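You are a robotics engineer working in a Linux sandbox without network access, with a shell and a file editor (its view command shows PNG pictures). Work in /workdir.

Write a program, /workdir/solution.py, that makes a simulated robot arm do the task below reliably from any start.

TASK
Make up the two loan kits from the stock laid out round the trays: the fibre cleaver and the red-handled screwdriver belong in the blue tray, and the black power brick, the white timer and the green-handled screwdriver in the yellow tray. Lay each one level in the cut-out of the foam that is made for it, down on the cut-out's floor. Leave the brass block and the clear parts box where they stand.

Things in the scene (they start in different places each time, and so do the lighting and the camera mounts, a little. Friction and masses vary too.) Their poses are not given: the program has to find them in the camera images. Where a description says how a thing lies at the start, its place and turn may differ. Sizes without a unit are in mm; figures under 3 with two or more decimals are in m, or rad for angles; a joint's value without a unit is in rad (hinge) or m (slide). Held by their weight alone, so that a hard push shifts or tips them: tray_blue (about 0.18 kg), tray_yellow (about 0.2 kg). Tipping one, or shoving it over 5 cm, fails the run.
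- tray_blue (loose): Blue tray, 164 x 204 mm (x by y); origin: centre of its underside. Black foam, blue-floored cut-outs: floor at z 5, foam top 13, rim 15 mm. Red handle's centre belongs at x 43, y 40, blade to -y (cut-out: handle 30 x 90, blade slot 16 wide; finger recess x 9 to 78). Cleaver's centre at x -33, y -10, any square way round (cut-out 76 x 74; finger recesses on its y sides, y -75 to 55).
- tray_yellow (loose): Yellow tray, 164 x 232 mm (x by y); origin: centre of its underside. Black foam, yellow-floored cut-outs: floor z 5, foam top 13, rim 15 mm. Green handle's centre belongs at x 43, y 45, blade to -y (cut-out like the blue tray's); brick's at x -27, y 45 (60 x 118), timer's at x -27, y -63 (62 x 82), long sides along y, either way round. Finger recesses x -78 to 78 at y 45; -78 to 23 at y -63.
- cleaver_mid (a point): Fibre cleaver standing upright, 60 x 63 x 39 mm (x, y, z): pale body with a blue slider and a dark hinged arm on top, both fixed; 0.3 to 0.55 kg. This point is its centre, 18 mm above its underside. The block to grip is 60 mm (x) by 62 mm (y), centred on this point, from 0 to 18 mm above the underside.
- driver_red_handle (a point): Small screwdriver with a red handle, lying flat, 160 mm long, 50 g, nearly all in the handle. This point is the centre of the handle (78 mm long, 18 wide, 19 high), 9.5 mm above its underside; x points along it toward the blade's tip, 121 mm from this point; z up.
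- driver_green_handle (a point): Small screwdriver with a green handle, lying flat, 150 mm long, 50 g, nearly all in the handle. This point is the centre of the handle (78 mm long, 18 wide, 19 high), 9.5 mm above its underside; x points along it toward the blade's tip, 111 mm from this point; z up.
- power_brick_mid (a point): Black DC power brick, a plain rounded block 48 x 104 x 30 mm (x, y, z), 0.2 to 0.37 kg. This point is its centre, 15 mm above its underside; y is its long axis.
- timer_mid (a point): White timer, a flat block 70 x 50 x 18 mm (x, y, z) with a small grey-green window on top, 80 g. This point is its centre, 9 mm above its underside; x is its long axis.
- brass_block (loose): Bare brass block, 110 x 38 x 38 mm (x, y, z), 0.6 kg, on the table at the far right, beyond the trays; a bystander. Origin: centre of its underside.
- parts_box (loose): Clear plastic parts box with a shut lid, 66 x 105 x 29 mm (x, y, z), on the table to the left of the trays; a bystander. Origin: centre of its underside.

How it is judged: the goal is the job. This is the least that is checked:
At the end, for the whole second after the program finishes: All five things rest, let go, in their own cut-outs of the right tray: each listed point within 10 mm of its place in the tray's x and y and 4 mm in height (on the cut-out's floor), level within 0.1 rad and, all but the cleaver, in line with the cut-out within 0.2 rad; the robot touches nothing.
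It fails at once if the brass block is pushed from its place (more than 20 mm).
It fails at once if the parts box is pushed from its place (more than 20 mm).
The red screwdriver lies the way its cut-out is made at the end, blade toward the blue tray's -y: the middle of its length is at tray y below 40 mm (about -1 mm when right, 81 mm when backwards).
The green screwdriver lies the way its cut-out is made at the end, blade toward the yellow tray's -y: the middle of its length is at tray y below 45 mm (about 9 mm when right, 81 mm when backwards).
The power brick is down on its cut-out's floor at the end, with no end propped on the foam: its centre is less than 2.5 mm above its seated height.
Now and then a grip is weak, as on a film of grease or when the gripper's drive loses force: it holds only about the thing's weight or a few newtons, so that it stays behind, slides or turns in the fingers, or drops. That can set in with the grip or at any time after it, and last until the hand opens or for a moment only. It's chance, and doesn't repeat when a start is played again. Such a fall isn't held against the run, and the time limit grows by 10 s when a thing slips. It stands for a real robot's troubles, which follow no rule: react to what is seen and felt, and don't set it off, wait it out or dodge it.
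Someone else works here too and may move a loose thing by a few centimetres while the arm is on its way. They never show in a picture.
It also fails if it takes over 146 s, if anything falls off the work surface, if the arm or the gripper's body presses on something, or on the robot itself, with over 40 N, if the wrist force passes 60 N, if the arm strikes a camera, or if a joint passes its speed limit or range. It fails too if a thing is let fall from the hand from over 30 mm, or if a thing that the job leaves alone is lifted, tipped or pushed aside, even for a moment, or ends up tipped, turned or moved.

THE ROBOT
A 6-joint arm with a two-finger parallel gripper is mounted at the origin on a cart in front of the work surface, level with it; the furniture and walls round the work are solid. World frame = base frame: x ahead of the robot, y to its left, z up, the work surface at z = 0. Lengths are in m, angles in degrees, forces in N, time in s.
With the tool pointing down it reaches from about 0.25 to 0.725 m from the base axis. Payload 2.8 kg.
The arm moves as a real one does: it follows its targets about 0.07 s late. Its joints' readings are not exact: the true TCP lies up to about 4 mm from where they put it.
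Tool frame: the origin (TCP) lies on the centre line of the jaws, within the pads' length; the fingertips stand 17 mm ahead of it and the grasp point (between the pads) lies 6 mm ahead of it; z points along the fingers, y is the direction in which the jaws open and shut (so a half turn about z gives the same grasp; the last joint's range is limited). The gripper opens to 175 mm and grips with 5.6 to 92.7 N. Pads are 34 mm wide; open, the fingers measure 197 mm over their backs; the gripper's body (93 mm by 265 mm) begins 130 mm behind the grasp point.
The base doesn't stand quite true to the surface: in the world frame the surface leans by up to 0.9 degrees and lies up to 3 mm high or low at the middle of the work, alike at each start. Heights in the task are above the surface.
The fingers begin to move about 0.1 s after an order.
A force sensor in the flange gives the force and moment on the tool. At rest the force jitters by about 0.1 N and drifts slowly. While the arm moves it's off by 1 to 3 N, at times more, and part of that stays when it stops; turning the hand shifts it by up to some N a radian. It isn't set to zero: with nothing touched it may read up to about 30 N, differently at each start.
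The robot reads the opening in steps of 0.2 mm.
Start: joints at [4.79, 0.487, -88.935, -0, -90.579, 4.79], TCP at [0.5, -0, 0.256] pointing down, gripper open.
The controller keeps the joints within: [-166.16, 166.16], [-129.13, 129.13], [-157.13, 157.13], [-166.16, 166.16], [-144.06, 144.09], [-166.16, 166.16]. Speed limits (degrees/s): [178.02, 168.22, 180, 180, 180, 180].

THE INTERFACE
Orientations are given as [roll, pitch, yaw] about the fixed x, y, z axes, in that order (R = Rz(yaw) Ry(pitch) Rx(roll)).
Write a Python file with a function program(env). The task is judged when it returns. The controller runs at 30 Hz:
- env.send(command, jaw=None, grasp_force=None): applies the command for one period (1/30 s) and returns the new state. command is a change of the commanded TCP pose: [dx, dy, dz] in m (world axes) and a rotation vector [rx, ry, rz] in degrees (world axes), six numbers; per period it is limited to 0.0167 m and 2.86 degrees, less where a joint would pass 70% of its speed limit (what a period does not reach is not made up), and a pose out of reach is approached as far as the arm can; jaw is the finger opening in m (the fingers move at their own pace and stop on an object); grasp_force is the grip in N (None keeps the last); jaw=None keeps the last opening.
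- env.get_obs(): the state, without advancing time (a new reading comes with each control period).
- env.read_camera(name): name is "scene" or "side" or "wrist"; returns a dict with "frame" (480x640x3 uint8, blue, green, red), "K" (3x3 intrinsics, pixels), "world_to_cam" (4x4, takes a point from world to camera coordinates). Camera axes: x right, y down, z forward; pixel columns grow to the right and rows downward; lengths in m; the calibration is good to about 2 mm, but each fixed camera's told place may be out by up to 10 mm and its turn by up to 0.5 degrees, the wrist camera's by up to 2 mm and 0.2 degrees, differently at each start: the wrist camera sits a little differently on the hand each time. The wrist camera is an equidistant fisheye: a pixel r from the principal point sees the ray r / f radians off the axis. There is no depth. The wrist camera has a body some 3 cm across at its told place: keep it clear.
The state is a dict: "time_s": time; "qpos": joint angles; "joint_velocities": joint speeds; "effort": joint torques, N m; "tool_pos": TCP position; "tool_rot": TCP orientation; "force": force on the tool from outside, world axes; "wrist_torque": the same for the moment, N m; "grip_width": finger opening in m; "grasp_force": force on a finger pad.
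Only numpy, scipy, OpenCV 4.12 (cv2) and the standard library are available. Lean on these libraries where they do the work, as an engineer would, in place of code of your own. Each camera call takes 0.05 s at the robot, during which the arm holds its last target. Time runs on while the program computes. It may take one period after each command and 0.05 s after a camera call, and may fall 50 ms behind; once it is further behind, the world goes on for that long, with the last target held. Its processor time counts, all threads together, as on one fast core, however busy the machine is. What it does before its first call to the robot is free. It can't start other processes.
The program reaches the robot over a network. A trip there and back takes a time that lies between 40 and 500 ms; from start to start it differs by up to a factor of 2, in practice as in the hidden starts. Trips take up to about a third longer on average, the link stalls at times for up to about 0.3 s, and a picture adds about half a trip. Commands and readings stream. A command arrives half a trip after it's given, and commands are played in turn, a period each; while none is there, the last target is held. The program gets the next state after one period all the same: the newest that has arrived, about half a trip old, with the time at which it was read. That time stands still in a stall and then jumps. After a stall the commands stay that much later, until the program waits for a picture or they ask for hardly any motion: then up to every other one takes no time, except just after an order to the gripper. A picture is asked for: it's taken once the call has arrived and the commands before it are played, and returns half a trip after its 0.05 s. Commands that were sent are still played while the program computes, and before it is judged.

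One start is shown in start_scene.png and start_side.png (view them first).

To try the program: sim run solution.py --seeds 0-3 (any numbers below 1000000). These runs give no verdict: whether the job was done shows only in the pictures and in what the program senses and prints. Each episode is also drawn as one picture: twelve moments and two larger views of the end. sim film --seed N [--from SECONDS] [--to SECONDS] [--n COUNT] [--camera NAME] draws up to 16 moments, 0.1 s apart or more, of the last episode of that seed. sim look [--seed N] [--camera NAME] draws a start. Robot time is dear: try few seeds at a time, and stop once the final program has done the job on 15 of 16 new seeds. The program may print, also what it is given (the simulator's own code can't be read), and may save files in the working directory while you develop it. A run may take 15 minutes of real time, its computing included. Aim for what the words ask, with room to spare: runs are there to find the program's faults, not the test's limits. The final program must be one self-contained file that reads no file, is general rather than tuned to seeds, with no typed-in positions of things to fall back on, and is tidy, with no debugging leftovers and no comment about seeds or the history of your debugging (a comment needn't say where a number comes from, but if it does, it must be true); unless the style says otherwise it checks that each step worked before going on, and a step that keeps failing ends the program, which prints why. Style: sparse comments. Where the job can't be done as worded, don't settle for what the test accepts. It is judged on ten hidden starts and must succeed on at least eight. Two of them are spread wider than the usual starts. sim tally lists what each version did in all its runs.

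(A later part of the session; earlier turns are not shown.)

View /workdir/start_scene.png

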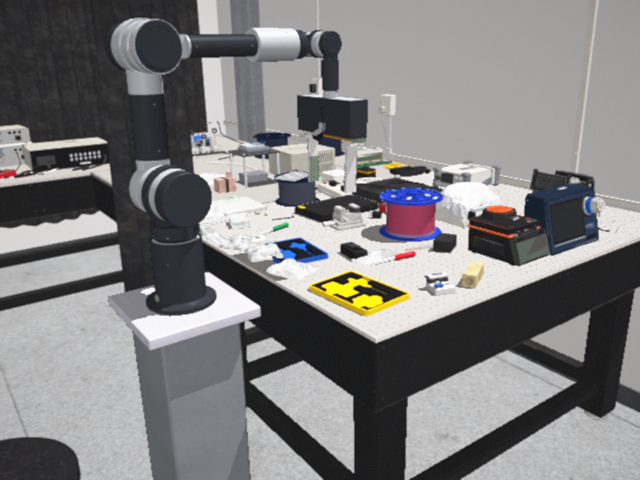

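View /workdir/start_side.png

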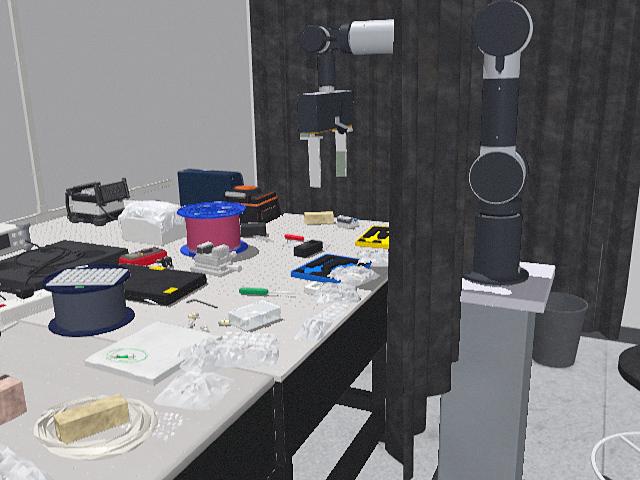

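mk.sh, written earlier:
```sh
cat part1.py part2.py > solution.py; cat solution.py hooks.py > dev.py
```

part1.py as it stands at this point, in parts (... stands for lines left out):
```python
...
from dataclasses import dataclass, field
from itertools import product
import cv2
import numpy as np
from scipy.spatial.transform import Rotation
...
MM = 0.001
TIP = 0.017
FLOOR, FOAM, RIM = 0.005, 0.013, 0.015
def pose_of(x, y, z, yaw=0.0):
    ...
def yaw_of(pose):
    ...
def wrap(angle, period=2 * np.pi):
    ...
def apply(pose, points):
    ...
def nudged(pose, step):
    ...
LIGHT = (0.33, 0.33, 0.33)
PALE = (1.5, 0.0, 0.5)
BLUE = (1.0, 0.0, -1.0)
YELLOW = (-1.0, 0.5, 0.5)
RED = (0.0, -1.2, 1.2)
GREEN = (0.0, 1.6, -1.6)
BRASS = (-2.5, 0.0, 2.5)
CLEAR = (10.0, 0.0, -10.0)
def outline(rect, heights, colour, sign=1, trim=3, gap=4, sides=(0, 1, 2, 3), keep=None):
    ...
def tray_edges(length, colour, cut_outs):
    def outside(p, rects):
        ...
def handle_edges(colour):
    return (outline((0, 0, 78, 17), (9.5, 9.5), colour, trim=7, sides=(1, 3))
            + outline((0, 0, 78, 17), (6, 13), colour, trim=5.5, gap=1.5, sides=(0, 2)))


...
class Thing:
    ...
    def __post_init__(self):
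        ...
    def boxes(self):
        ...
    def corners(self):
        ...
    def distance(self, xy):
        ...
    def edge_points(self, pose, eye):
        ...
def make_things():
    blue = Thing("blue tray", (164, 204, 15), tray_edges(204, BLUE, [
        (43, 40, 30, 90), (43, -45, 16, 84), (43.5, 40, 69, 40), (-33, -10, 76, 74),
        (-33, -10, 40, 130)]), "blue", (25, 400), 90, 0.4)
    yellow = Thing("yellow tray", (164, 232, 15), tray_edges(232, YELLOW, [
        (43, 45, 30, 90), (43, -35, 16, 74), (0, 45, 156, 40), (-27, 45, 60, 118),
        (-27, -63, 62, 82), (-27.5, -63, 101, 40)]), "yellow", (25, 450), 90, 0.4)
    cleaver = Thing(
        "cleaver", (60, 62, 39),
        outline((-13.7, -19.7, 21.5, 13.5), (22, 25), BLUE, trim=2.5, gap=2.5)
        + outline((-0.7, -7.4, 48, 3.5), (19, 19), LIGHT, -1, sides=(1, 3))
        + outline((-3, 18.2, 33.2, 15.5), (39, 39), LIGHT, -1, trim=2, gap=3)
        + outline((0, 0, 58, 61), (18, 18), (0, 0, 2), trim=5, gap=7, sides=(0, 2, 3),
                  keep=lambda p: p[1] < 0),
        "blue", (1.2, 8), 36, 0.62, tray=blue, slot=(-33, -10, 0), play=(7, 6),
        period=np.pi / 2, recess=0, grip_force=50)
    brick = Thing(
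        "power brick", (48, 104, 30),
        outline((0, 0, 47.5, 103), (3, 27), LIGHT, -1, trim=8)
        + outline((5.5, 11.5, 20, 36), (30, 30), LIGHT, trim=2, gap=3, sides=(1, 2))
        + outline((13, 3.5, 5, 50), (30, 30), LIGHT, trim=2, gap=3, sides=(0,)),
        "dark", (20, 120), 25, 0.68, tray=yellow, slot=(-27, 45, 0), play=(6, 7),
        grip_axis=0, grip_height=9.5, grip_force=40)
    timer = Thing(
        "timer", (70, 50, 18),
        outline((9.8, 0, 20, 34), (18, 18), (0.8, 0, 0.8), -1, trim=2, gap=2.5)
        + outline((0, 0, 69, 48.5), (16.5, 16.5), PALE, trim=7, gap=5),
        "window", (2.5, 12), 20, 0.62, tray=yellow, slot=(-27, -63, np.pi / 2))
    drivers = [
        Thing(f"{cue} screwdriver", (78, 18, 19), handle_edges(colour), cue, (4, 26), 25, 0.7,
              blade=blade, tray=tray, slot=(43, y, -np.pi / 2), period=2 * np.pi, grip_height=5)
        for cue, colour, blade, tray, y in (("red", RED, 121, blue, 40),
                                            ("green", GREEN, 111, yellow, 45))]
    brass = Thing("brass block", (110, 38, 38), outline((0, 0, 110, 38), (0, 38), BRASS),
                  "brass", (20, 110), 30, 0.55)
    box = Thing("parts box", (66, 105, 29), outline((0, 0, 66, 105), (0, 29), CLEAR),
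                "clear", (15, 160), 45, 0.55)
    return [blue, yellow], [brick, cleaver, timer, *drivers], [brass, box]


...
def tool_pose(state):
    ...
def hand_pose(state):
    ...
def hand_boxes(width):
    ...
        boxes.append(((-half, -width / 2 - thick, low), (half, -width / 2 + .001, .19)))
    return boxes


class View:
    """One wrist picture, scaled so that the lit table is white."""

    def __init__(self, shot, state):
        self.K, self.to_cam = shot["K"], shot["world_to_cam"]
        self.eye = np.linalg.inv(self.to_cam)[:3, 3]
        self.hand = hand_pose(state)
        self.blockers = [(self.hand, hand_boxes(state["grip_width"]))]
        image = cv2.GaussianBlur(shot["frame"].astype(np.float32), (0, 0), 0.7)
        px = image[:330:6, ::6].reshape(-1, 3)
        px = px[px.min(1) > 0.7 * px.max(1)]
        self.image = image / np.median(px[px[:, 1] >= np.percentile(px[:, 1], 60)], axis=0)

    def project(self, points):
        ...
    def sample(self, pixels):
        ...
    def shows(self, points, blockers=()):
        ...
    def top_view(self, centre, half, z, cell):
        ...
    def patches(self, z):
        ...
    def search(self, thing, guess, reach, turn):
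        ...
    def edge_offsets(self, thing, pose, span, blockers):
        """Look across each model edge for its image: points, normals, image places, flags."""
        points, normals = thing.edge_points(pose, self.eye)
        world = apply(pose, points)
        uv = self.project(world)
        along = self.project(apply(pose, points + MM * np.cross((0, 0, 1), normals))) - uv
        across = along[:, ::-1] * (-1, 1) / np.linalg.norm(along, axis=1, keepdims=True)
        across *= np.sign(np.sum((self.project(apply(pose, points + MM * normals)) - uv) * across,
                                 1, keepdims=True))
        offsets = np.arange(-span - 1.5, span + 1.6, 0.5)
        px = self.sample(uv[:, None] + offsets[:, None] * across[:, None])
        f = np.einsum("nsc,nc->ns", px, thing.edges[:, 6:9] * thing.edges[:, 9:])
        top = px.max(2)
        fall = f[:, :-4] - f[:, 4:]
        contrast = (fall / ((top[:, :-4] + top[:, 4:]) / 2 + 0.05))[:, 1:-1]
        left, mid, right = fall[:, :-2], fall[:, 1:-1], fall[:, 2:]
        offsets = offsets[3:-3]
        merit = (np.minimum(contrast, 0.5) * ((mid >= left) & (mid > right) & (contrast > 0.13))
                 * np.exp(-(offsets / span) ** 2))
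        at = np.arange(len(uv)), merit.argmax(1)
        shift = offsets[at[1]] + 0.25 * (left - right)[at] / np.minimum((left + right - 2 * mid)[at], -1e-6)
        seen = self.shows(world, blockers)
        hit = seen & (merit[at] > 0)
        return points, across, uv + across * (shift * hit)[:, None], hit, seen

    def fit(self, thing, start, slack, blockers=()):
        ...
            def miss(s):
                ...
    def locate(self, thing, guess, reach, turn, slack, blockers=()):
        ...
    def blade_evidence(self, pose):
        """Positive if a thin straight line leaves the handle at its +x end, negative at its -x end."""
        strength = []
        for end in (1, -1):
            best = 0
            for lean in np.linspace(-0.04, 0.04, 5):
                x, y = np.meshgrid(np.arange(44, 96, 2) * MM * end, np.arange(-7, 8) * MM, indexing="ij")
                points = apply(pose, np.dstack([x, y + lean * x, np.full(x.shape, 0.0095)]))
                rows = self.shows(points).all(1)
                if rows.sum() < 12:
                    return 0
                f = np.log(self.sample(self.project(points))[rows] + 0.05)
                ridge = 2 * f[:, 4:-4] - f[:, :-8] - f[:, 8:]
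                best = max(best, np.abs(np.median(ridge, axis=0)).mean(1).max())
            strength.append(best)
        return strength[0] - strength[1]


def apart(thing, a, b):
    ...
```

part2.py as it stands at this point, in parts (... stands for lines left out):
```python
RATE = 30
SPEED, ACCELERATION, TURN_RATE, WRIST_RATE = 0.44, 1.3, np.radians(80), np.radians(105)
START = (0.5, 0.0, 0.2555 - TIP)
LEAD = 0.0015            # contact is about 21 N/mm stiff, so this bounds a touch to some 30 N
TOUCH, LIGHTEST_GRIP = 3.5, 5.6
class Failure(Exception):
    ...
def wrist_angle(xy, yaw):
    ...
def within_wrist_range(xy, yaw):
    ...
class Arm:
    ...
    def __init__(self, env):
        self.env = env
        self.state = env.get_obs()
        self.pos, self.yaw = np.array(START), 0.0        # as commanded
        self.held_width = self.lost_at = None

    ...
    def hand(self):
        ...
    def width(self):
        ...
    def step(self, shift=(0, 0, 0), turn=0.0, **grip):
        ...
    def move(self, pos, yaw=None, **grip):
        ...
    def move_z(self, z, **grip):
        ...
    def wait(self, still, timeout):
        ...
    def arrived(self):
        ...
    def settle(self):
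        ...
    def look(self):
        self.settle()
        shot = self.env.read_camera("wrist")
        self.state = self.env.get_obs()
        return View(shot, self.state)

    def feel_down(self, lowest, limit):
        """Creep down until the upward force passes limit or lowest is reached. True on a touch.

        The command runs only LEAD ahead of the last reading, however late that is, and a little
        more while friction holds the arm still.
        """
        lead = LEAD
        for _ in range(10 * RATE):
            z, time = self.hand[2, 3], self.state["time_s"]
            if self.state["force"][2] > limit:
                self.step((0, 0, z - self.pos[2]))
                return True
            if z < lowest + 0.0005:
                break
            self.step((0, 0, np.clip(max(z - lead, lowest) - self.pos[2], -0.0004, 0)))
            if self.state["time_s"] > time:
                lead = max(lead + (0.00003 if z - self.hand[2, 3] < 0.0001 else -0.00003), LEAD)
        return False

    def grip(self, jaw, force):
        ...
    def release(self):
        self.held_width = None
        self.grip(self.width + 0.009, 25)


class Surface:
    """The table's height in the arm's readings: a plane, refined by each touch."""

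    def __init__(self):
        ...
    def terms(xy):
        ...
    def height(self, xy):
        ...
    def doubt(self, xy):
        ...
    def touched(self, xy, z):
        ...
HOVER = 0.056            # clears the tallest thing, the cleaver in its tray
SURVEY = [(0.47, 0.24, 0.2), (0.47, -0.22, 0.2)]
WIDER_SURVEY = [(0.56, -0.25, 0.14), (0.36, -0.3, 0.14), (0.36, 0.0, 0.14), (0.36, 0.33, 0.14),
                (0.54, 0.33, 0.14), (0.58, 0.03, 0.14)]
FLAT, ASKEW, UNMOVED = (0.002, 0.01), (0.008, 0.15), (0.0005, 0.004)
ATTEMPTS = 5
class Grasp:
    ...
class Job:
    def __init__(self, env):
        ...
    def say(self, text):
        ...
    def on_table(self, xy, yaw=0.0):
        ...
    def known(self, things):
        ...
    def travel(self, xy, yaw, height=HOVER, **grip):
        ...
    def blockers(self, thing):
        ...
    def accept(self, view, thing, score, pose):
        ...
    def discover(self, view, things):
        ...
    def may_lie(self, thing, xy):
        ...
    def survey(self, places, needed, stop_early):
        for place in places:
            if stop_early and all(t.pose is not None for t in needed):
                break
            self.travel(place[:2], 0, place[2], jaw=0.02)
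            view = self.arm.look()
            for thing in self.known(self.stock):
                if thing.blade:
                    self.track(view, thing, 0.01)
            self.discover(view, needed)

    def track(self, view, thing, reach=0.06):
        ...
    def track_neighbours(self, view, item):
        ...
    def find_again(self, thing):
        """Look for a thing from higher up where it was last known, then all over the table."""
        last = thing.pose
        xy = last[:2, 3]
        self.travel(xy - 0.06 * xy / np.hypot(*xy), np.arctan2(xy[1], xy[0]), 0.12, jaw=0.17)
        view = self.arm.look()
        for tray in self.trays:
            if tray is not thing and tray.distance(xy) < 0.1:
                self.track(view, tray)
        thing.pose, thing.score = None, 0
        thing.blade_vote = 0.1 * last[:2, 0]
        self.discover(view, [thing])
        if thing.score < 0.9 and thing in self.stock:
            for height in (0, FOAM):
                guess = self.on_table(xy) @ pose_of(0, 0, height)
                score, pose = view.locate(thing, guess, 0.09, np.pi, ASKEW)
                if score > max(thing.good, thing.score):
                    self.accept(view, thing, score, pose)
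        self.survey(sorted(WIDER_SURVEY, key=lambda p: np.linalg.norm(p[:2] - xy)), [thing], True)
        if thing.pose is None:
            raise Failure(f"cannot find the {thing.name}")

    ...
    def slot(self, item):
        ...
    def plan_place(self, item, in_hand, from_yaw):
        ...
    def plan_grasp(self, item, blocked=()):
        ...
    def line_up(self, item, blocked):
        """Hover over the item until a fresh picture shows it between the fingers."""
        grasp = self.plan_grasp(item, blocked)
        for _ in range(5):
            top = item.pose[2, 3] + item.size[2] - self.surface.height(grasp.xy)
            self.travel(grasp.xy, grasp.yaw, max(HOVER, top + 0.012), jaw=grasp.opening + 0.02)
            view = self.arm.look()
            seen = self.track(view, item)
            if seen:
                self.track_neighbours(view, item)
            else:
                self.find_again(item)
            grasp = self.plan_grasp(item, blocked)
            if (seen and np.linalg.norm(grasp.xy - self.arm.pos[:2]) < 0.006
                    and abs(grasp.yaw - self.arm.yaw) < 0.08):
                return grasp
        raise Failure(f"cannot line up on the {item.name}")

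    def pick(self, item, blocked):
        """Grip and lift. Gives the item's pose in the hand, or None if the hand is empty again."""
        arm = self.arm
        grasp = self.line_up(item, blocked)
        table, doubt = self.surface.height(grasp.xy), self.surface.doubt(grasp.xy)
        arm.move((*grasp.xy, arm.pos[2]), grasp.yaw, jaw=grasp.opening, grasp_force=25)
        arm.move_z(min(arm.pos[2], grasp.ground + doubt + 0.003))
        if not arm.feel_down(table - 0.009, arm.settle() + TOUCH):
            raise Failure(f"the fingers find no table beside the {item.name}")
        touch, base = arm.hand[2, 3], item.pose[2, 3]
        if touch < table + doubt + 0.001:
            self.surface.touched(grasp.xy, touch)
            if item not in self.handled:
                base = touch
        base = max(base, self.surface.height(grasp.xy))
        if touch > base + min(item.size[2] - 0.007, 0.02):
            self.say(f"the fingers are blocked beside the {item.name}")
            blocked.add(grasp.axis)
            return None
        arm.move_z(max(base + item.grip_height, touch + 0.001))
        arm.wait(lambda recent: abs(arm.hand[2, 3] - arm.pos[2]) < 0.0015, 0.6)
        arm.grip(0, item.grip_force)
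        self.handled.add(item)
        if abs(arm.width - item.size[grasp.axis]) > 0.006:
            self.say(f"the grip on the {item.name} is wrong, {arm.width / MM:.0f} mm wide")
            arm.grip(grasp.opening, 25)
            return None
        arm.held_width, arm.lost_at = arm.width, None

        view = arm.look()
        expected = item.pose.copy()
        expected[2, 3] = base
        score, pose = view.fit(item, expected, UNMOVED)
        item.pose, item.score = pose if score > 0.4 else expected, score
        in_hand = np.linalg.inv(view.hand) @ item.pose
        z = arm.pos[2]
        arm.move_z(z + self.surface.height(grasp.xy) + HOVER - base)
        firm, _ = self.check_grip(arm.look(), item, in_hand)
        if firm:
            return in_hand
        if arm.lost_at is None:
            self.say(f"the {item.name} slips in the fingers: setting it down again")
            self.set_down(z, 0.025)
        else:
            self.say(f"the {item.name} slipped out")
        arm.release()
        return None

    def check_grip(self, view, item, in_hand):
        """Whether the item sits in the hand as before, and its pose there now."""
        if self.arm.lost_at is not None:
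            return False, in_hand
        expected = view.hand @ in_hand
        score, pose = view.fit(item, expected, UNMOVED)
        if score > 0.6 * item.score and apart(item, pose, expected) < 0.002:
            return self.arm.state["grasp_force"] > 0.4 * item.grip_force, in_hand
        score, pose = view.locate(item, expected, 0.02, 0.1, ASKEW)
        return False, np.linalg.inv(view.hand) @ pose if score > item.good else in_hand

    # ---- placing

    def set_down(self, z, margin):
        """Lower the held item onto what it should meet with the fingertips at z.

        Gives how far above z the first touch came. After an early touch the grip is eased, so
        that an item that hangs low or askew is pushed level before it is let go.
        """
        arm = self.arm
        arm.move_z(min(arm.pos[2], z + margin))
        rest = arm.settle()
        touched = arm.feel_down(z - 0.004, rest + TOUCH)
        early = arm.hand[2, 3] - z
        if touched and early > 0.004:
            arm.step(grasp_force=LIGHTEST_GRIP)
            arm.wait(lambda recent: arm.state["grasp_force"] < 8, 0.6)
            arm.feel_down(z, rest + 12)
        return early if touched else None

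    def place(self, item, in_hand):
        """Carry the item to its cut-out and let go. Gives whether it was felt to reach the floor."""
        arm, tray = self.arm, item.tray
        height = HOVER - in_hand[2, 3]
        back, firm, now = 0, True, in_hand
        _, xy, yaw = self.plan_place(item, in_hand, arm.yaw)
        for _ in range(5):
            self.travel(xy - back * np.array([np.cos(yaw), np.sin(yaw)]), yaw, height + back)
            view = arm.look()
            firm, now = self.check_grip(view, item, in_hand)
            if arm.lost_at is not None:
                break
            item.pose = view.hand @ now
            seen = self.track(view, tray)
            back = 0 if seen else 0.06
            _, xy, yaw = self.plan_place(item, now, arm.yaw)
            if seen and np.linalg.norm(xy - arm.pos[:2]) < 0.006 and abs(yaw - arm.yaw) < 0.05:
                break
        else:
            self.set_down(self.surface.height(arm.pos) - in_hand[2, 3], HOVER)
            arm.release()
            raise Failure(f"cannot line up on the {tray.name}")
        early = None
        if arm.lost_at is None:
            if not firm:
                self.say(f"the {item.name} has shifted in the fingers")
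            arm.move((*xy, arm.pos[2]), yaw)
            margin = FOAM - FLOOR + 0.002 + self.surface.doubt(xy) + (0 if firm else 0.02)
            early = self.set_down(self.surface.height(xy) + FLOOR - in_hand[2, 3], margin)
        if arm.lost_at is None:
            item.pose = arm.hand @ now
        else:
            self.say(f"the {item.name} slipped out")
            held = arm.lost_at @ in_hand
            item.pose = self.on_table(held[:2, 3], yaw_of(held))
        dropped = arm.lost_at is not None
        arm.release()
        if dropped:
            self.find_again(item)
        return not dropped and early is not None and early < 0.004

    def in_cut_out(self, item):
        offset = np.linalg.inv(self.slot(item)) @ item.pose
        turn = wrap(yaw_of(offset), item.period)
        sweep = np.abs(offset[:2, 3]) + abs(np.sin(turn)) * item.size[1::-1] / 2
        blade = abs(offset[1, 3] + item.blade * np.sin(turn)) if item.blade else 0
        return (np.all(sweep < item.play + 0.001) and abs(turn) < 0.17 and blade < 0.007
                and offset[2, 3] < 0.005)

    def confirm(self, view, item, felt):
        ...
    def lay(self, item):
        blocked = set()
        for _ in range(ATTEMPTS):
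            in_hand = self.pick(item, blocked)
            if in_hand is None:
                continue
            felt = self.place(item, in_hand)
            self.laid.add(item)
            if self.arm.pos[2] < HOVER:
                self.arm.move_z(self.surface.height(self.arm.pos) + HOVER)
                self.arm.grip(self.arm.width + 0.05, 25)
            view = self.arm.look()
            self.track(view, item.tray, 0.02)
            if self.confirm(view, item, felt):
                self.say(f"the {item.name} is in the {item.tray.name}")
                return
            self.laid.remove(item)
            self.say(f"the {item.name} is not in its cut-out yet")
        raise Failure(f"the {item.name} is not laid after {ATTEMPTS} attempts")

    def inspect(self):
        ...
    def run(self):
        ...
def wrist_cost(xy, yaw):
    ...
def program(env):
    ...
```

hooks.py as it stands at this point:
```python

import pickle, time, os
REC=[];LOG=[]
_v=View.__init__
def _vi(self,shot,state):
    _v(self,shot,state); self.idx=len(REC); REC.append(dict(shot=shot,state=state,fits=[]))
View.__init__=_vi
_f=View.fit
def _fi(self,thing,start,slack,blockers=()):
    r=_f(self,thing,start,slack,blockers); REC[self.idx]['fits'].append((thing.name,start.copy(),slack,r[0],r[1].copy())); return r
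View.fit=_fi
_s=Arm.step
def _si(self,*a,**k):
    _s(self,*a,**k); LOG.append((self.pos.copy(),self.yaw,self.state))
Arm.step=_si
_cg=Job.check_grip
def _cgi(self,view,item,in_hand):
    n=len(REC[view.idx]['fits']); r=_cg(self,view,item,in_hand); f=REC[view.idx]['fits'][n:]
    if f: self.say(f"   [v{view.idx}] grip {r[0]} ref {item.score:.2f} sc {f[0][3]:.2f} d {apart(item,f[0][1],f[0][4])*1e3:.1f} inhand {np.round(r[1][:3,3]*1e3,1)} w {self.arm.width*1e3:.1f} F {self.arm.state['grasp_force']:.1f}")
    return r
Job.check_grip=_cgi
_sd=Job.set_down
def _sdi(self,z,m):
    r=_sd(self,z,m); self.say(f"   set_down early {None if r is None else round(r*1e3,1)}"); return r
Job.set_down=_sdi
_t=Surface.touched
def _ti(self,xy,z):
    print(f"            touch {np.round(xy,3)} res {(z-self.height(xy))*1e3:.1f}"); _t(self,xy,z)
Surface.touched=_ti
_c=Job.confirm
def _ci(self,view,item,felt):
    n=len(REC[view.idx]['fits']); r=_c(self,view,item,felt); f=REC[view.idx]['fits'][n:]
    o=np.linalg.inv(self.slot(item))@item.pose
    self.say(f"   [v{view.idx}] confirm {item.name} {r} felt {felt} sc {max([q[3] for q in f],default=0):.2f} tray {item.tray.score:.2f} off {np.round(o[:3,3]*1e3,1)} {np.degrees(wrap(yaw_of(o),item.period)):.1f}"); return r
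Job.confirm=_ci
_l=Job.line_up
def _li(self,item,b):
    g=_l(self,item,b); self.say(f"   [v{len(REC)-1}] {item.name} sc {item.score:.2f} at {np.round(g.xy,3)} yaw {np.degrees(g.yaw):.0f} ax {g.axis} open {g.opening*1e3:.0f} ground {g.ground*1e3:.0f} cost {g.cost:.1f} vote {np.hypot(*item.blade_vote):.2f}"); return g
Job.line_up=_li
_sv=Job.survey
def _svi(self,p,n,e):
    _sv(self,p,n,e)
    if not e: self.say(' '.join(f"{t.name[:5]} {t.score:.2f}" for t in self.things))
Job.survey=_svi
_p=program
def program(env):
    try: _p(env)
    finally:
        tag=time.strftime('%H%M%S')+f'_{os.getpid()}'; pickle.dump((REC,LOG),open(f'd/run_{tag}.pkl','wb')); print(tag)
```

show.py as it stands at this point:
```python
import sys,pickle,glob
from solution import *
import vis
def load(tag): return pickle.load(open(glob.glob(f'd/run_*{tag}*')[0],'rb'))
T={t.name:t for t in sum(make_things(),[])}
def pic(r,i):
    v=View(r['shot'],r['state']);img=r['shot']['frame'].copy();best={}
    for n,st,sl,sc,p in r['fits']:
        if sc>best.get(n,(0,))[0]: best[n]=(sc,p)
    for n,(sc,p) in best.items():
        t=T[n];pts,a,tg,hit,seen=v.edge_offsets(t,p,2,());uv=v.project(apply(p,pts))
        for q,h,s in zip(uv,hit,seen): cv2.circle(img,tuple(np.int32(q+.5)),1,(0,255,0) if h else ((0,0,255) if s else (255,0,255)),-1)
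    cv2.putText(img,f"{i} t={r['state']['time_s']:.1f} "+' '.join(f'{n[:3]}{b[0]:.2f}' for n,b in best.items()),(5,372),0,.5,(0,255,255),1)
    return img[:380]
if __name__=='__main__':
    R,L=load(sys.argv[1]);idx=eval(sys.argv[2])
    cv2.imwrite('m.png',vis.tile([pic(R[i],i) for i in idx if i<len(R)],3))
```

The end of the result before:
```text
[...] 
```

```bash
cd /workdir; python -c "
from show import *
r=pickle.load(open(glob.glob('d/ex1*')[0],'rb'));r2,l=pickle.load(open('d/ex2.pkl','rb'))
R,L=load('081718');RA,_=load('081701')
cs=[r[0][1],r[1][1],r[4][1],r2[19][1],r2[14][1],R[18]['shot'],RA[21]['shot'],r[3][1],r[5][1]]
ims=[]
for k,c in enumerate(cs):
    o=(255*(c['frame']/255.)**.45).astype(np.uint8)
    for (x,y),col in (((.2,.27),(0,0,255)),((.15,.3),(0,255,0)),((.15,.5),(255,0,0))):
        P=np.c_[np.full(60,x),np.full(60,y),np.linspace(-.8,1,60)]
        if k<2:
            q=apply(c['world_to_cam'],P)@c['K'].T;uv=q[:,:2]/q[:,2:]
        else: uv=vis.project(c,P)
        for u in uv: cv2.circle(o,tuple(np.int32(u)),1,col,-1)
    ims.append(o)
cv2.imwrite('m.png',vis.tile(ims,3))"
```

View /workdir/m.png

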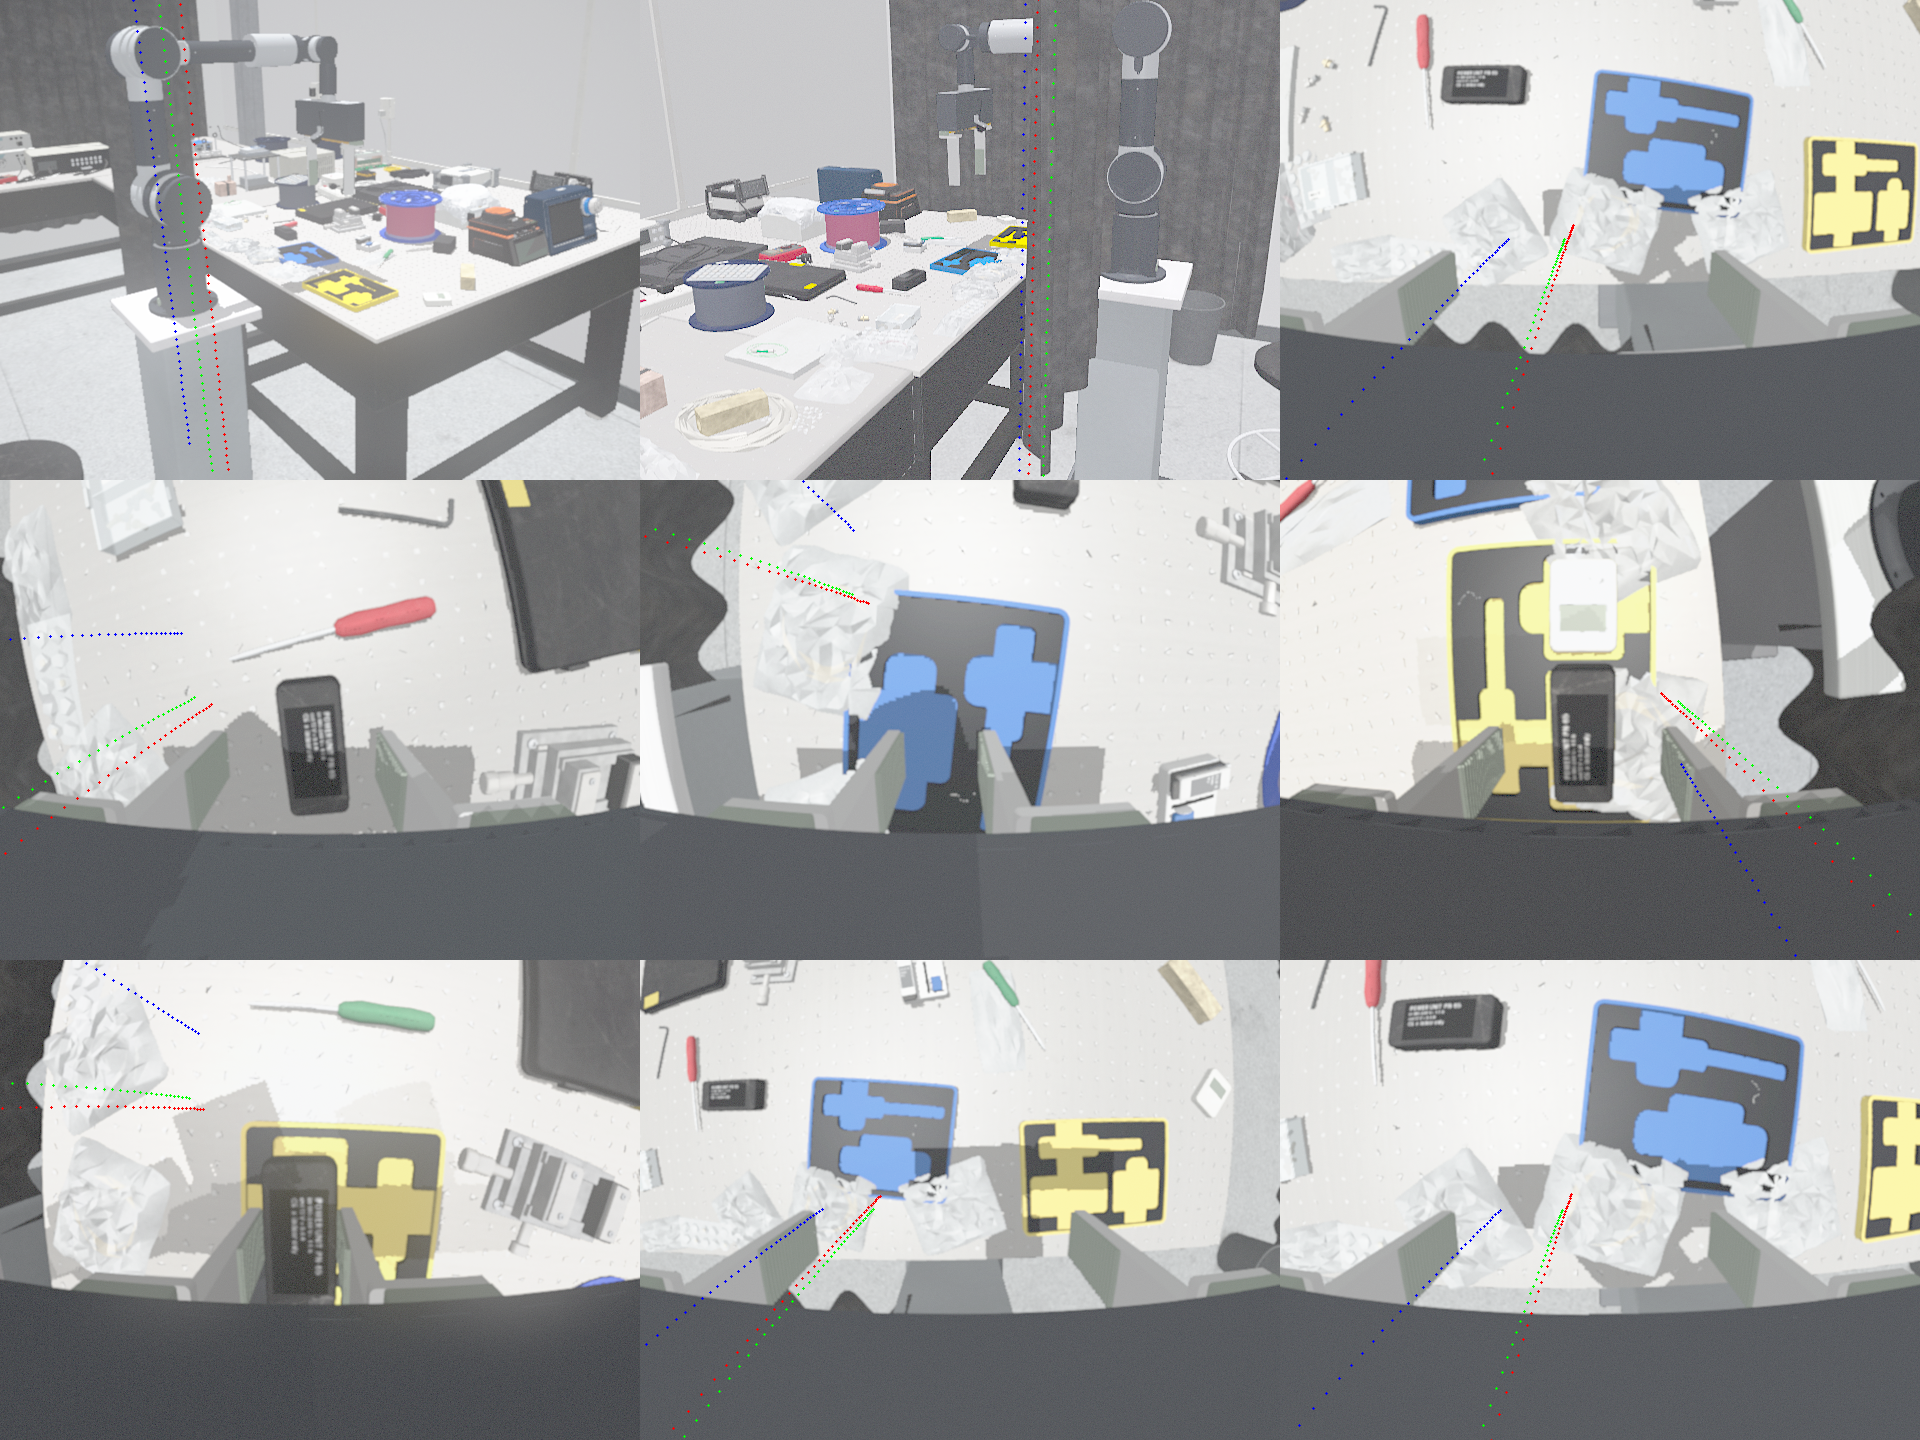

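```bash
cd /workdir; cat > ed.py <<'E'
class Ed:
    def __init__(s,f): s.f=f; s.s=open(f).read()
    def __call__(s,a,b):
        assert s.s.count(a)==1,(s.s.count(a),a)
        s.s=s.s.replace(a,b); open(s.f,'w').write(s.s)
    def between(s,a,b,new):
        i=s.s.index(a);j=s.s.index(b,i); s.s=s.s[:i]+new+s.s[j:]; open(s.f,'w').write(s.s)
E
python - <<'E'
from ed import Ed
r=Ed('part1.py')
r('''outline((0, 0, 78, 17), (9.5, 9.5), colour, trim=7, sides=(1, 3))
            + outline((0, 0, 78, 17), (6, 13), colour, trim=5.5, gap=1.5, sides=(0, 2)))''','''outline((0, 0, 78, 16.2), (9.5, 9.5), colour, trim=8, sides=(1, 3))
            + outline((-0.5, 0, 76.5, 16), (7.5, 11), colour, trim=5.5, gap=1.2, sides=(0, 2)))''')
r("(-13.7, -19.7, 21.5, 13.5)","(-14.3, -19.5, 20.8, 13)")
r("(0, 0, 58, 61)","(0, 0, 59, 62.5)")
r("outline((0, 0, 47.5, 103), (3, 27), LIGHT, -1, trim=8)","outline((0, 0, 46, 102.6), (3, 27), LIGHT, -1, trim=8, sides=(0, 2))\n        + outline((0, 0, 46, 102.6), (3, 27), LIGHT, -1, trim=8, gap=2, sides=(1, 3))")
r("outline((5.5, 11.5, 20, 36), (30, 30), LIGHT, trim=2, gap=3, sides=(1, 2))","outline((4.5, 11.5, 19, 36), (30, 30), LIGHT, trim=2, gap=4, sides=(1, 2))")
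r("outline((13, 3.5, 5, 50), (30, 30), LIGHT, trim=2, gap=3, sides=(0,))","outline((11.5, 3.5, 5, 50), (30, 30), LIGHT, trim=2, gap=4, sides=(0,))")
r("(0, 0, 69, 48.5)","(0, 0, 68.4, 48)")
r("/ 2 + 0.05))[:, 1:-1]","/ 2 + 0.1))[:, 1:-1]")
r("contrast > 0.13","contrast > 0.12")
r("def __init__(self, shot, state):","def __init__(self, shot, mount, width):")
r('''        self.hand = hand_pose(state)
        self.blockers = [(self.hand, hand_boxes(state["grip_width"]))]''','''        self.hand = np.linalg.inv(self.to_cam) @ mount
        self.blockers = [(self.hand, hand_boxes(width))]''')
r("        return strength[0] - strength[1]","        return np.clip(strength[0] - strength[1], -0.5, 0.5)")
r=Ed('part2.py')
r('''        self.state = env.get_obs()
        self.pos,''','''        to_cam = env.read_camera("wrist")["world_to_cam"]
        self.state = env.get_obs()
        self.mount = to_cam @ self.hand
        self.pos,''')
r("View(shot, self.state)","View(shot, self.mount, self.width)")
r("self.step((0, 0, z - self.pos[2]))","self.step((0, 0, z + 0.0003 - self.pos[2]))")
r('''        self.held_width = None
        self.grip(self.width + 0.009, 25)
''','''        self.held_width = None
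        self.grip(self.width + 0.009, 25)

    def empty(self):
        """Whether the fingers, still told to shut, end up on nothing."""
        self.wait(lambda recent: np.ptp([s["grip_width"] for s in recent]) < 0.0003, 1.5)
        return self.width < 0.002
''')
r("        thing.blade_vote = 0.1 * last[:2, 0]\n","")
r('''        last = thing.pose
        xy = last[:2, 3]
''','''        xy = thing.pose[:2, 3]
''')
r('''        grasp = self.plan_grasp(item, blocked)
        for _ in range(5):''','''        if item.blade and np.hypot(*item.blade_vote) < 0.1:
            self.find_again(item)
        grasp = self.plan_grasp(item, blocked)
        for _ in range(5):''')
r.between("        touch, base = arm.hand[2, 3]","        if touch > base + min(",'''        touch = arm.hand[2, 3]
        if touch < table + doubt + 0.001:
            self.surface.touched(grasp.xy, touch)
        base = self.resting_height(item)
''')
r('''    def pick(self, item, blocked):''','''    def resting_height(self, item):
        """The height of the item's underside: the table's, unless it was seen to lie higher."""
        xy, seen = item.pose[:2, 3], item.pose[2, 3]
        table = self.surface.height(xy)
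        if any(tray.distance(xy) < 0 for tray in self.trays):
            return table + FLOOR if self.in_cut_out(item) else max(seen, table + FLOOR)
        return seen if item in self.handled and seen > table + 0.006 else table

    def pick(self, item, blocked):''')
r.between("        expected = item.pose.copy()","    def in_cut_out",'''        expected = item.pose.copy()
        expected[2, 3] = base
        score, pose = view.fit(item, expected, UNMOVED)
        item.pose, item.score = pose if score > 0.4 else expected, score
        item.blade_vote = 0.4 * item.pose[:2, 0]
        in_hand = np.linalg.inv(view.hand) @ item.pose
        z = arm.pos[2]
        arm.move_z(z + self.surface.height(grasp.xy) + HOVER - base)
        if self.grip_is_firm(arm.look(), item, in_hand):
            return in_hand
        self.say(f"the {item.name} slips in the fingers")
        if not arm.empty():
            self.set_down(z, 0.03 if arm.lost_at is None else HOVER)
        arm.release()
        return None

    def grip_is_firm(self, view, item, in_hand):
        expected = view.hand @ in_hand
        score, pose = view.fit(item, expected, UNMOVED)
        return (self.arm.lost_at is None and self.arm.state["grasp_force"] > 0.4 * item.grip_force
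                and score > 0.6 * item.score and apart(item, pose, expected) < 0.002)

    # ---- placing

    def set_down(self, z, margin):
        """Lower the held item onto what it should meet with the fingertips at z.

        Gives how far above z the first touch came. After an early touch the grip is eased, so
        that an item that hangs low or askew is pushed level before it is let go.
        """
        arm = self.arm
        arm.move_z(min(arm.pos[2], z + margin))
        rest = arm.settle()
        if not arm.feel_down(self.surface.height(arm.pos) - 0.009, rest + TOUCH):
            raise Failure("nothing is felt below the hand")
        early = arm.hand[2, 3] - z
        if early > 0.004:
            arm.step(grasp_force=LIGHTEST_GRIP)
            arm.wait(lambda recent: arm.state["grasp_force"] < 8, 0.6)
            arm.feel_down(z, rest + 12)
        return early

    def carry(self, item, in_hand):
        """Hold the item over its cut-out, by a fresh picture. Gives whether the grip is still firm."""
        arm = self.arm
        back = 0
        _, xy, yaw = self.plan_place(item, in_hand, arm.yaw)
        for _ in range(5):
            self.travel(xy - back * np.array([np.cos(yaw), np.sin(yaw)]), yaw,
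                        HOVER - in_hand[2, 3] + back)
            view = arm.look()
            if arm.lost_at is not None:
                return False
            item.pose = view.hand @ in_hand
            seen = self.track(view, item.tray)
            back = 0 if seen else 0.06
            _, xy, yaw = self.plan_place(item, in_hand, arm.yaw)
            if seen and np.linalg.norm(xy - arm.pos[:2]) < 0.006 and abs(yaw - arm.yaw) < 0.05:
                arm.move((*xy, arm.pos[2]), yaw)
                return self.grip_is_firm(view, item, in_hand)
        raise Failure(f"cannot line up on the {item.tray.name}")

    def place(self, item, in_hand):
        """Gives whether the item was felt to reach the cut-out's floor, or None if it was lost."""
        arm = self.arm
        firm = self.carry(item, in_hand)
        z = self.surface.height(arm.pos) + FLOOR - in_hand[2, 3]
        if arm.lost_at is not None:
            self.say(f"the {item.name} has slipped")
            if not arm.empty():
                self.set_down(z, HOVER)
                arm.lost_at = arm.hand
            last = arm.lost_at @ in_hand
            item.pose = self.on_table(last[:2, 3], yaw_of(last))
            item.blade_vote = 0.4 * last[:2, 0]
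            arm.release()
            self.find_again(item)
            return None
        if not firm:
            self.say(f"the {item.name} may have shifted in the fingers")
        may_slide = min(item.size[2] - item.grip_height, 0.016)
        early = self.set_down(z, may_slide + self.surface.doubt(arm.pos) + (0.002 if firm else 0.016))
        item.pose = arm.hand @ in_hand
        item.blade_vote = 0.4 * item.pose[:2, 0]
        arm.release()
        return -0.003 < early < 0.004

''')
r.between("            felt = self.place(item, in_hand)","            view = self.arm.look()\n            self.track(view, item.tray, 0.02)",'''            felt = self.place(item, in_hand)
            if felt is None:
                continue
            self.laid.add(item)
            self.arm.move_z(self.surface.height(self.arm.pos) + HOVER)
            self.arm.grip(self.arm.width + 0.05, 25)
''')
r=Ed('hooks.py')
r("def _vi(self,shot,state):\n    _v(self,shot,state); self.idx=len(REC); REC.append(dict(shot=shot,state=state,fits=[]))","def _vi(self,shot,mount,width):\n    _v(self,shot,mount,width); self.idx=len(REC); REC.append(dict(shot=shot,state=LOG[-1][2],mount=mount,fits=[]))")
r.between("_cg=Job.check_grip","_sd=",'''_cg=Job.grip_is_firm
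def _cgi(self,view,item,in_hand):
    n=len(REC[view.idx]['fits']); r=_cg(self,view,item,in_hand); f=REC[view.idx]['fits'][n:]
    if f: self.say(f"   [v{view.idx}] grip {r} ref {item.score:.2f} sc {f[0][3]:.2f} d {apart(item,f[0][1],f[0][4])*1e3:.1f} inhand {np.round(in_hand[:3,3]*1e3,1)} w {self.arm.width*1e3:.1f} F {self.arm.state['grasp_force']:.1f}")
    return r
Job.grip_is_firm=_cgi
''')
r=Ed('show.py')
r("def pic(r,i):\n    v=View(r['shot'],r['state'])","def mkv(r): return View(r['shot'],r.get('mount',r['shot']['world_to_cam']@hand_pose(r['state'])),r['state']['grip_width'])\ndef pic(r,i):\n    v=mkv(r)")
Ed('cal.py')("View(r['shot'],r['state'])","mkv(r)")
E
sh mk.sh; python cal.py | head -42 | cut -c1-170; python - <<'E'
import sys; sys.path.insert(0,'/workdir')
from show import *
for tag in ('081701','081718'):
  R,L=load(tag)
  for i,r in enumerate(R):
    v=mkv(r)
    for n in T:
        fs=[f for f in r['fits'] if f[0]==n]
        if not fs: continue
        f=max(fs,key=lambda f:f[3])
        if 'screw' in n and f[3]>.7: print(tag,i,n,round(v.blade_evidence(f[4]),2),round(f[4][0,0],1))
        if 'brick' in n:
            sc,p=v.locate(T[n],pose_of(*f[4][:2,3],vis.plane(*f[4][:2,3]),yaw_of(f[4])),.03,.3,ASKEW); print('   ',i,n,round(sc,2),np.round((p[2,3]-vis.plane(*p[:2,3]))*1e3,1),np.round(np.degrees(p[2,:2]),1),round((v.hand[2,3]-vis.plane(*p[:2,3]))*1e3))
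E
```

```text
power brick [((1, 0), 23.0, 3), ((-1, 0), 23.0, 3), ((0, 1), 51.3, 3), ((0, -1), 51.3, 3), ((0, 1), 29.5, 30), ((-1, 0), 5.0, 30), ((1, 0), 14.0, 30)]
081701 0 1.00 [-66. 265. 444.]  -0.5/27  -0.1/ 3   0.5/ 3   0.4/27  -0.9/30  -0.1/30   0.5/30
081701 1 0.92 [ -78. -188.  440.]  -0.6/27  -0.2/ 3  -0.5/27  -1.6/ 3   0.2/30  -0.0/30   0.5/30
081701 12 0.96 [ 14.  77. 296.]  -0.1/27  -0.1/27   0.1/ 3   0.1/27  -0.8/30  -0.1/30  -0.6/30
081701 13 1.00 [ 16. -10. 362.]   0.1/27  -0.2/27  -0.5/27  -0.4/27   0.2/30   0.1/30  -0.3/30
081701 14 0.98 [ 17.  75. 298.]   0.0/27  -0.1/27   0.1/ 3   0.1/27  -0.7/30  -0.1/30  -0.7/30
081701 18 0.98 [ 17.  74. 298.]   0.2/27  -0.1/27   0.1/ 3   0.1/27  -0.7/30  -0.1/30  -0.6/30
081718 7 1.00 [ 14.  73. 297.]   0.1/27  -0.1/27   0.2/ 3   0.2/27  -0.3/30   0.1/30  -0.5/30
081718 8 1.00 [ 12. -17. 362.]   0.1/27  -0.1/27  -0.4/27  -0.3/27   0.3/30   0.3/30  -0.2/30
081718 9 1.00 [-10. -76. 298.]  -0.2/27  -0.0/27   0.2/27   0.3/ 3   0.5/30  -0.4/30   0.1/30
081718 12 1.00 [-12. -77. 297.]  -0.1/27  -0.0/27   0.1/27   0.2/ 3   0.6/30  -0.5/30   0.1/30
cleaver [((1, 0), -3.9, 22), ((0, 1), -13.0, 22), ((-1, 0), 24.7, 22), ((0, -1), 26.0, 22), ((0, 1), -5.7, 19), ((0, -1), 9.2, 19), ((1, 0), 13.6, 39), ((0, 1), 25.9, 39)
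081701 0 0.87 [  66. -182.  441.]  -0.1/22   0.3/25  -0.6/25  -0.5/22  -0.3/19   1.0/19  -0.0/39   0.4/39  -0.0/39  -0.7/39  -0.3/18     -      1.3/18
081701 2 0.95 [ 74. -17. 298.]  -0.1/22  -0.1/25   0.1/25   0.0/25  -0.0/19   0.1/19   0.2/39  -0.2/39  -0.2/39  -0.2/39  -0.4/18     -     -0.3/18
081701 3 0.96 [ 76. -13. 247.]   0.2/22   0.0/22   0.7/25  -0.2/25   0.1/19   0.0/19   0.1/39  -0.3/39  -0.0/39  -0.0/39  -0.5/18     -        -   
081701 6 1.00 [ 76. -12. 292.]  -0.3/22  -0.0/22   0.1/25  -0.2/25  -0.1/19  -0.1/19   0.3/39  -0.1/39  -0.2/39  -0.1/39   0.0/18   0.2/18   0.5/18
081701 33 0.98 [ 61.  -2. 326.]  -0.4/22  -0.2/22  -0.0/25  -0.2/25   0.2/19  -0.1/19   0.2/39  -0.4/39  -0.2/39  -0.3/39  -0.1/18   0.1/18   0.5/18
081718 24 0.94 [ 77. -14. 297.]  -0.0/22  -0.1/25   0.3/25  -0.0/25  -0.3/19  -0.1/19   0.3/39  -0.0/39  -0.2/39  -0.2/39  -0.4/18     -     -0.5/18
081718 28 0.97 [ 76. -12. 293.]  -0.1/22  -0.0/22  -0.2/25  -0.0/25  -0.0/19  -0.2/19   0.1/39  -0.1/39  -0.2/39  -0.3/39  -0.4/18   0.4/18   0.7/18
081718 40 0.99 [ 59.   0. 327.]  -0.2/22  -0.2/22   0.0/25  -0.3/25  -0.1/19  -0.2/19   0.4/39  -0.1/39  -0.1/39  -0.4/39  -0.3/18   0.3/18   0.7/18
timer [((1, 0), 19.8, 18), ((0, 1), 17.0, 18), ((-1, 0), 0.2, 18), ((0, -1), 17.0, 18), ((1, 0), 34.2, 16), ((0, 1), 24.0, 16), ((-1, 0), 34.2, 16), ((0, -1), 24.0, 16)]
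081701 7 0.88 [ 77. -15. 296.]  -0.4/18  -0.2/18  -0.1/18  -0.6/18  -0.1/16  -0.5/16  -1.0/16  -0.9/16
081701 11 1.00 [ 75. -12. 293.]  -0.0/18  -0.2/18  -0.0/18  -0.2/18  -0.1/16   0.1/16  -0.1/16   0.1/16
081701 34 0.99 [ 48. -52. 327.]  -0.1/18  -0.1/18  -0.4/18  -0.6/18  -0.2/16   0.1/16   0.4/16   0.2/16
081718 2 0.79 [ 73. -14. 297.]   0.0/18  -0.2/18   1.2/18  -0.3/18   0.2/16  -0.4/16  -1.1/16  -0.9/16
081718 6 0.93 [ 76. -11. 292.]  -0.0/18  -0.2/18  -0.2/18  -0.2/18  -0.1/16  -0.0/16   1.3/16  -0.0/16
081718 39 0.92 [ 55. -57. 327.]  -0.1/18   0.0/18  -0.2/18  -0.0/18  -0.2/16   0.1/16   0.4/16   0.4/16
green screwdriver [((0, 1), 8.1, 10), ((0, -1), 8.1, 10), ((1, 0), 37.8, 8), ((-1, 0), 38.8, 8)]
081701 0 1.00 [ 47. 147. 440.]  -0.0/10  -0.1/10   0.1/ 8  -0.1/11
081701 23 0.96 [-75.  11. 297.]  -0.0/10  -0.0/10   0.1/11   0.1/ 8
081701 27 0.96 [-76.  12. 293.]  -0.1/10   0.0/10  -0.1/11   0.2/ 8
081701 34 0.96 [ 61. -17. 326.]  -0.3/10  -0.4/10   0.3/ 8   1.0/11
081718 34 0.96 [-75.  12. 298.]  -0.2/10  -0.2/10   0.3/11   0.1/ 8
081718 38 0.93 [-76.  11. 293.]  -0.2/10  -0.4/10   0.2/11   0.1/ 8
red screwdriver [((0, 1), 8.1, 10), ((0, -1), 8.1, 10), ((1, 0), 37.8, 8), ((-1, 0), 38.8, 8)]
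081701 28 0.96 [-79.  10. 297.]  -0.2/10  -0.1/10   0.3/11   0.1/ 8
081701 32 0.91 [-75.  12. 292.]   0.5/10   0.6/10   1.1/11   0.3/ 8
081701 33 0.87 [ 52. -14. 326.]   0.4/10   0.4/10   0.1/ 8   1.6/11
081718 29 0.96 [-78.  12. 296.]  -0.3/10  -0.3/10   0.4/11   0.2/ 8
081718 33 1.00 [-76.  11. 293.]   0.5/10   0.3/10   1.0/11   0.3/ 8
[(16.75, (22.3), -9.1, 61.6, 50), (16.82, (21.7), -8.8, 61.6, 50), (16.88, (21.1), -9.1, 61.6, 50), (16.95, (20.5), -8.9, 61.6, 50), (17.02, (19.8), -9.2, 61.6, 50), (17.
[(63.06, (69.0), -6.7, 61.8, 50), (63.12, (68.6), -7.2, 61.8, 50), (63.19, (68.2), -7.1, 61.8, 50), (63.26, (67.3), -6.3, 61.8, 50), (63.33, (65.5), -7.7, 61.8, 50), (63.
    0 power brick 1.0 3.1 [-0.3  0.3] 202
081701 0 green screwdriver 0.5 -1.0
    1 power brick 1.0 -5.4 [-1.4 -1.4] 198
081701 1 red screwdriver -0.13 0.9
081701 2 green screwdriver 0 -1.0
    12 power brick 0.97 0.6 [1.6 1.4] 55
    13 power brick 1.0 -2.9 [ 2.1 -0. ] 120
    14 power brick 0.96 0.7 [1.4 1.6] 56
    15 power brick 1.0 -2.9 [ 1.9 -0.2] 120
    16 power brick 0.98 0.4 [3.4 1.3] 56
    17 power brick 1.0 -2.8 [ 2.2 -0.2] 120
    18 power brick 0.98 0.5 [1.4 1.3] 56
    19 power brick 0.97 -2.4 [0.9 2.5] 9
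    20 power brick 0.39 -2.2 [ 9.6 -1.1] 68
    21 power brick 0.68 26.4 [2.6 8.4] 65
    22 power brick 0.84 3.6 [3.2 1.9] 56
081701 23 green screwdriver 0.24 -1.0
081701 24 green screwdriver 0 -1.0
081701 25 green screwdriver 0 -1.0
081701 26 green screwdriver 0 0.1
081701 27 green screwdriver 0.5 0.1
081701 28 red screwdriver 0 -0.9
081701 29 red screwdriver 0 -0.9
081701 30 red screwdriver 0 -0.9
081701 31 red screwdriver 0 -0.0
081701 32 red screwdriver 0.5 -0.0
081701 33 red screwdriver 0.5 -0.0
    34 power brick 0.82 0.5 [2.1 2.6] 90
081701 34 green screwdriver 0.5 0.1
081718 0 red screwdriver 0.19 -0.9
081718 0 green screwdriver -0.31 0.9
    1 power brick 1.0 1.4 [2.  0.7] 201
081718 1 red screwdriver 0.2 -0.9
    7 power brick 1.0 0.5 [2.3 0.9] 56
    8 power brick 0.99 -1.0 [ 2.6 -1.7] 120
    9 power brick 1.0 1.0 [-3.1 -0.4] 56
    10 power brick 0.97 0.7 [-2.4 -1.7] 9
    11 power brick 0.72 -14.4 [11.6 -1. ] 67
    12 power brick 1.0 1.1 [-2.3 -1. ] 56
    13 power brick 0.99 1.8 [-4.6  1.2] 9
    14 power brick 0.6 -12.3 [11.4  0.6] 67
    15 power brick 0.73 -13.7 [-15.9  -0.4] 65
    16 power brick 0.55 17.1 [-1.4 -5.1] 65
    17 power brick 0.69 -13.4 [-17.3   3.8] 65
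    18 power brick 0.84 6.0 [-3.3 -5.9] 56
    19 power brick 0.95 9.8 [-3.  -3.8] 56
    20 power brick 0.88 5.5 [ 0.8 -9.9] 13
    21 power brick 0.47 -2.3 [-2.6  0.2] 69
    22 power brick 0.58 2.1 [-0.7 -6.5] 69
    23 power brick 0.82 3.2 [-2.4 -1.7] 56
081718 24 green screwdriver 0 -0.9
081718 29 red screwdriver 0.4 -0.9
081718 30 red screwdriver 0 -0.9
081718 31 red screwdriver 0 -0.9
081718 32 red screwdriver 0 -0.1
081718 33 red screwdriver 0.5 -0.1
081718 34 green screwdriver 0.26 -0.9
081718 35 green screwdriver 0 -0.9
081718 36 green screwdriver 0 -0.9
081718 37 green screwdriver 0 -0.1
081718 38 green screwdriver 0.5 -0.1
    39 power brick 0.81 1.8 [-0.6 -5.4] 90
081718 39 green screwdriver 0.5 -0.1
081718 40 red screwdriver 0.5 -0.1
```

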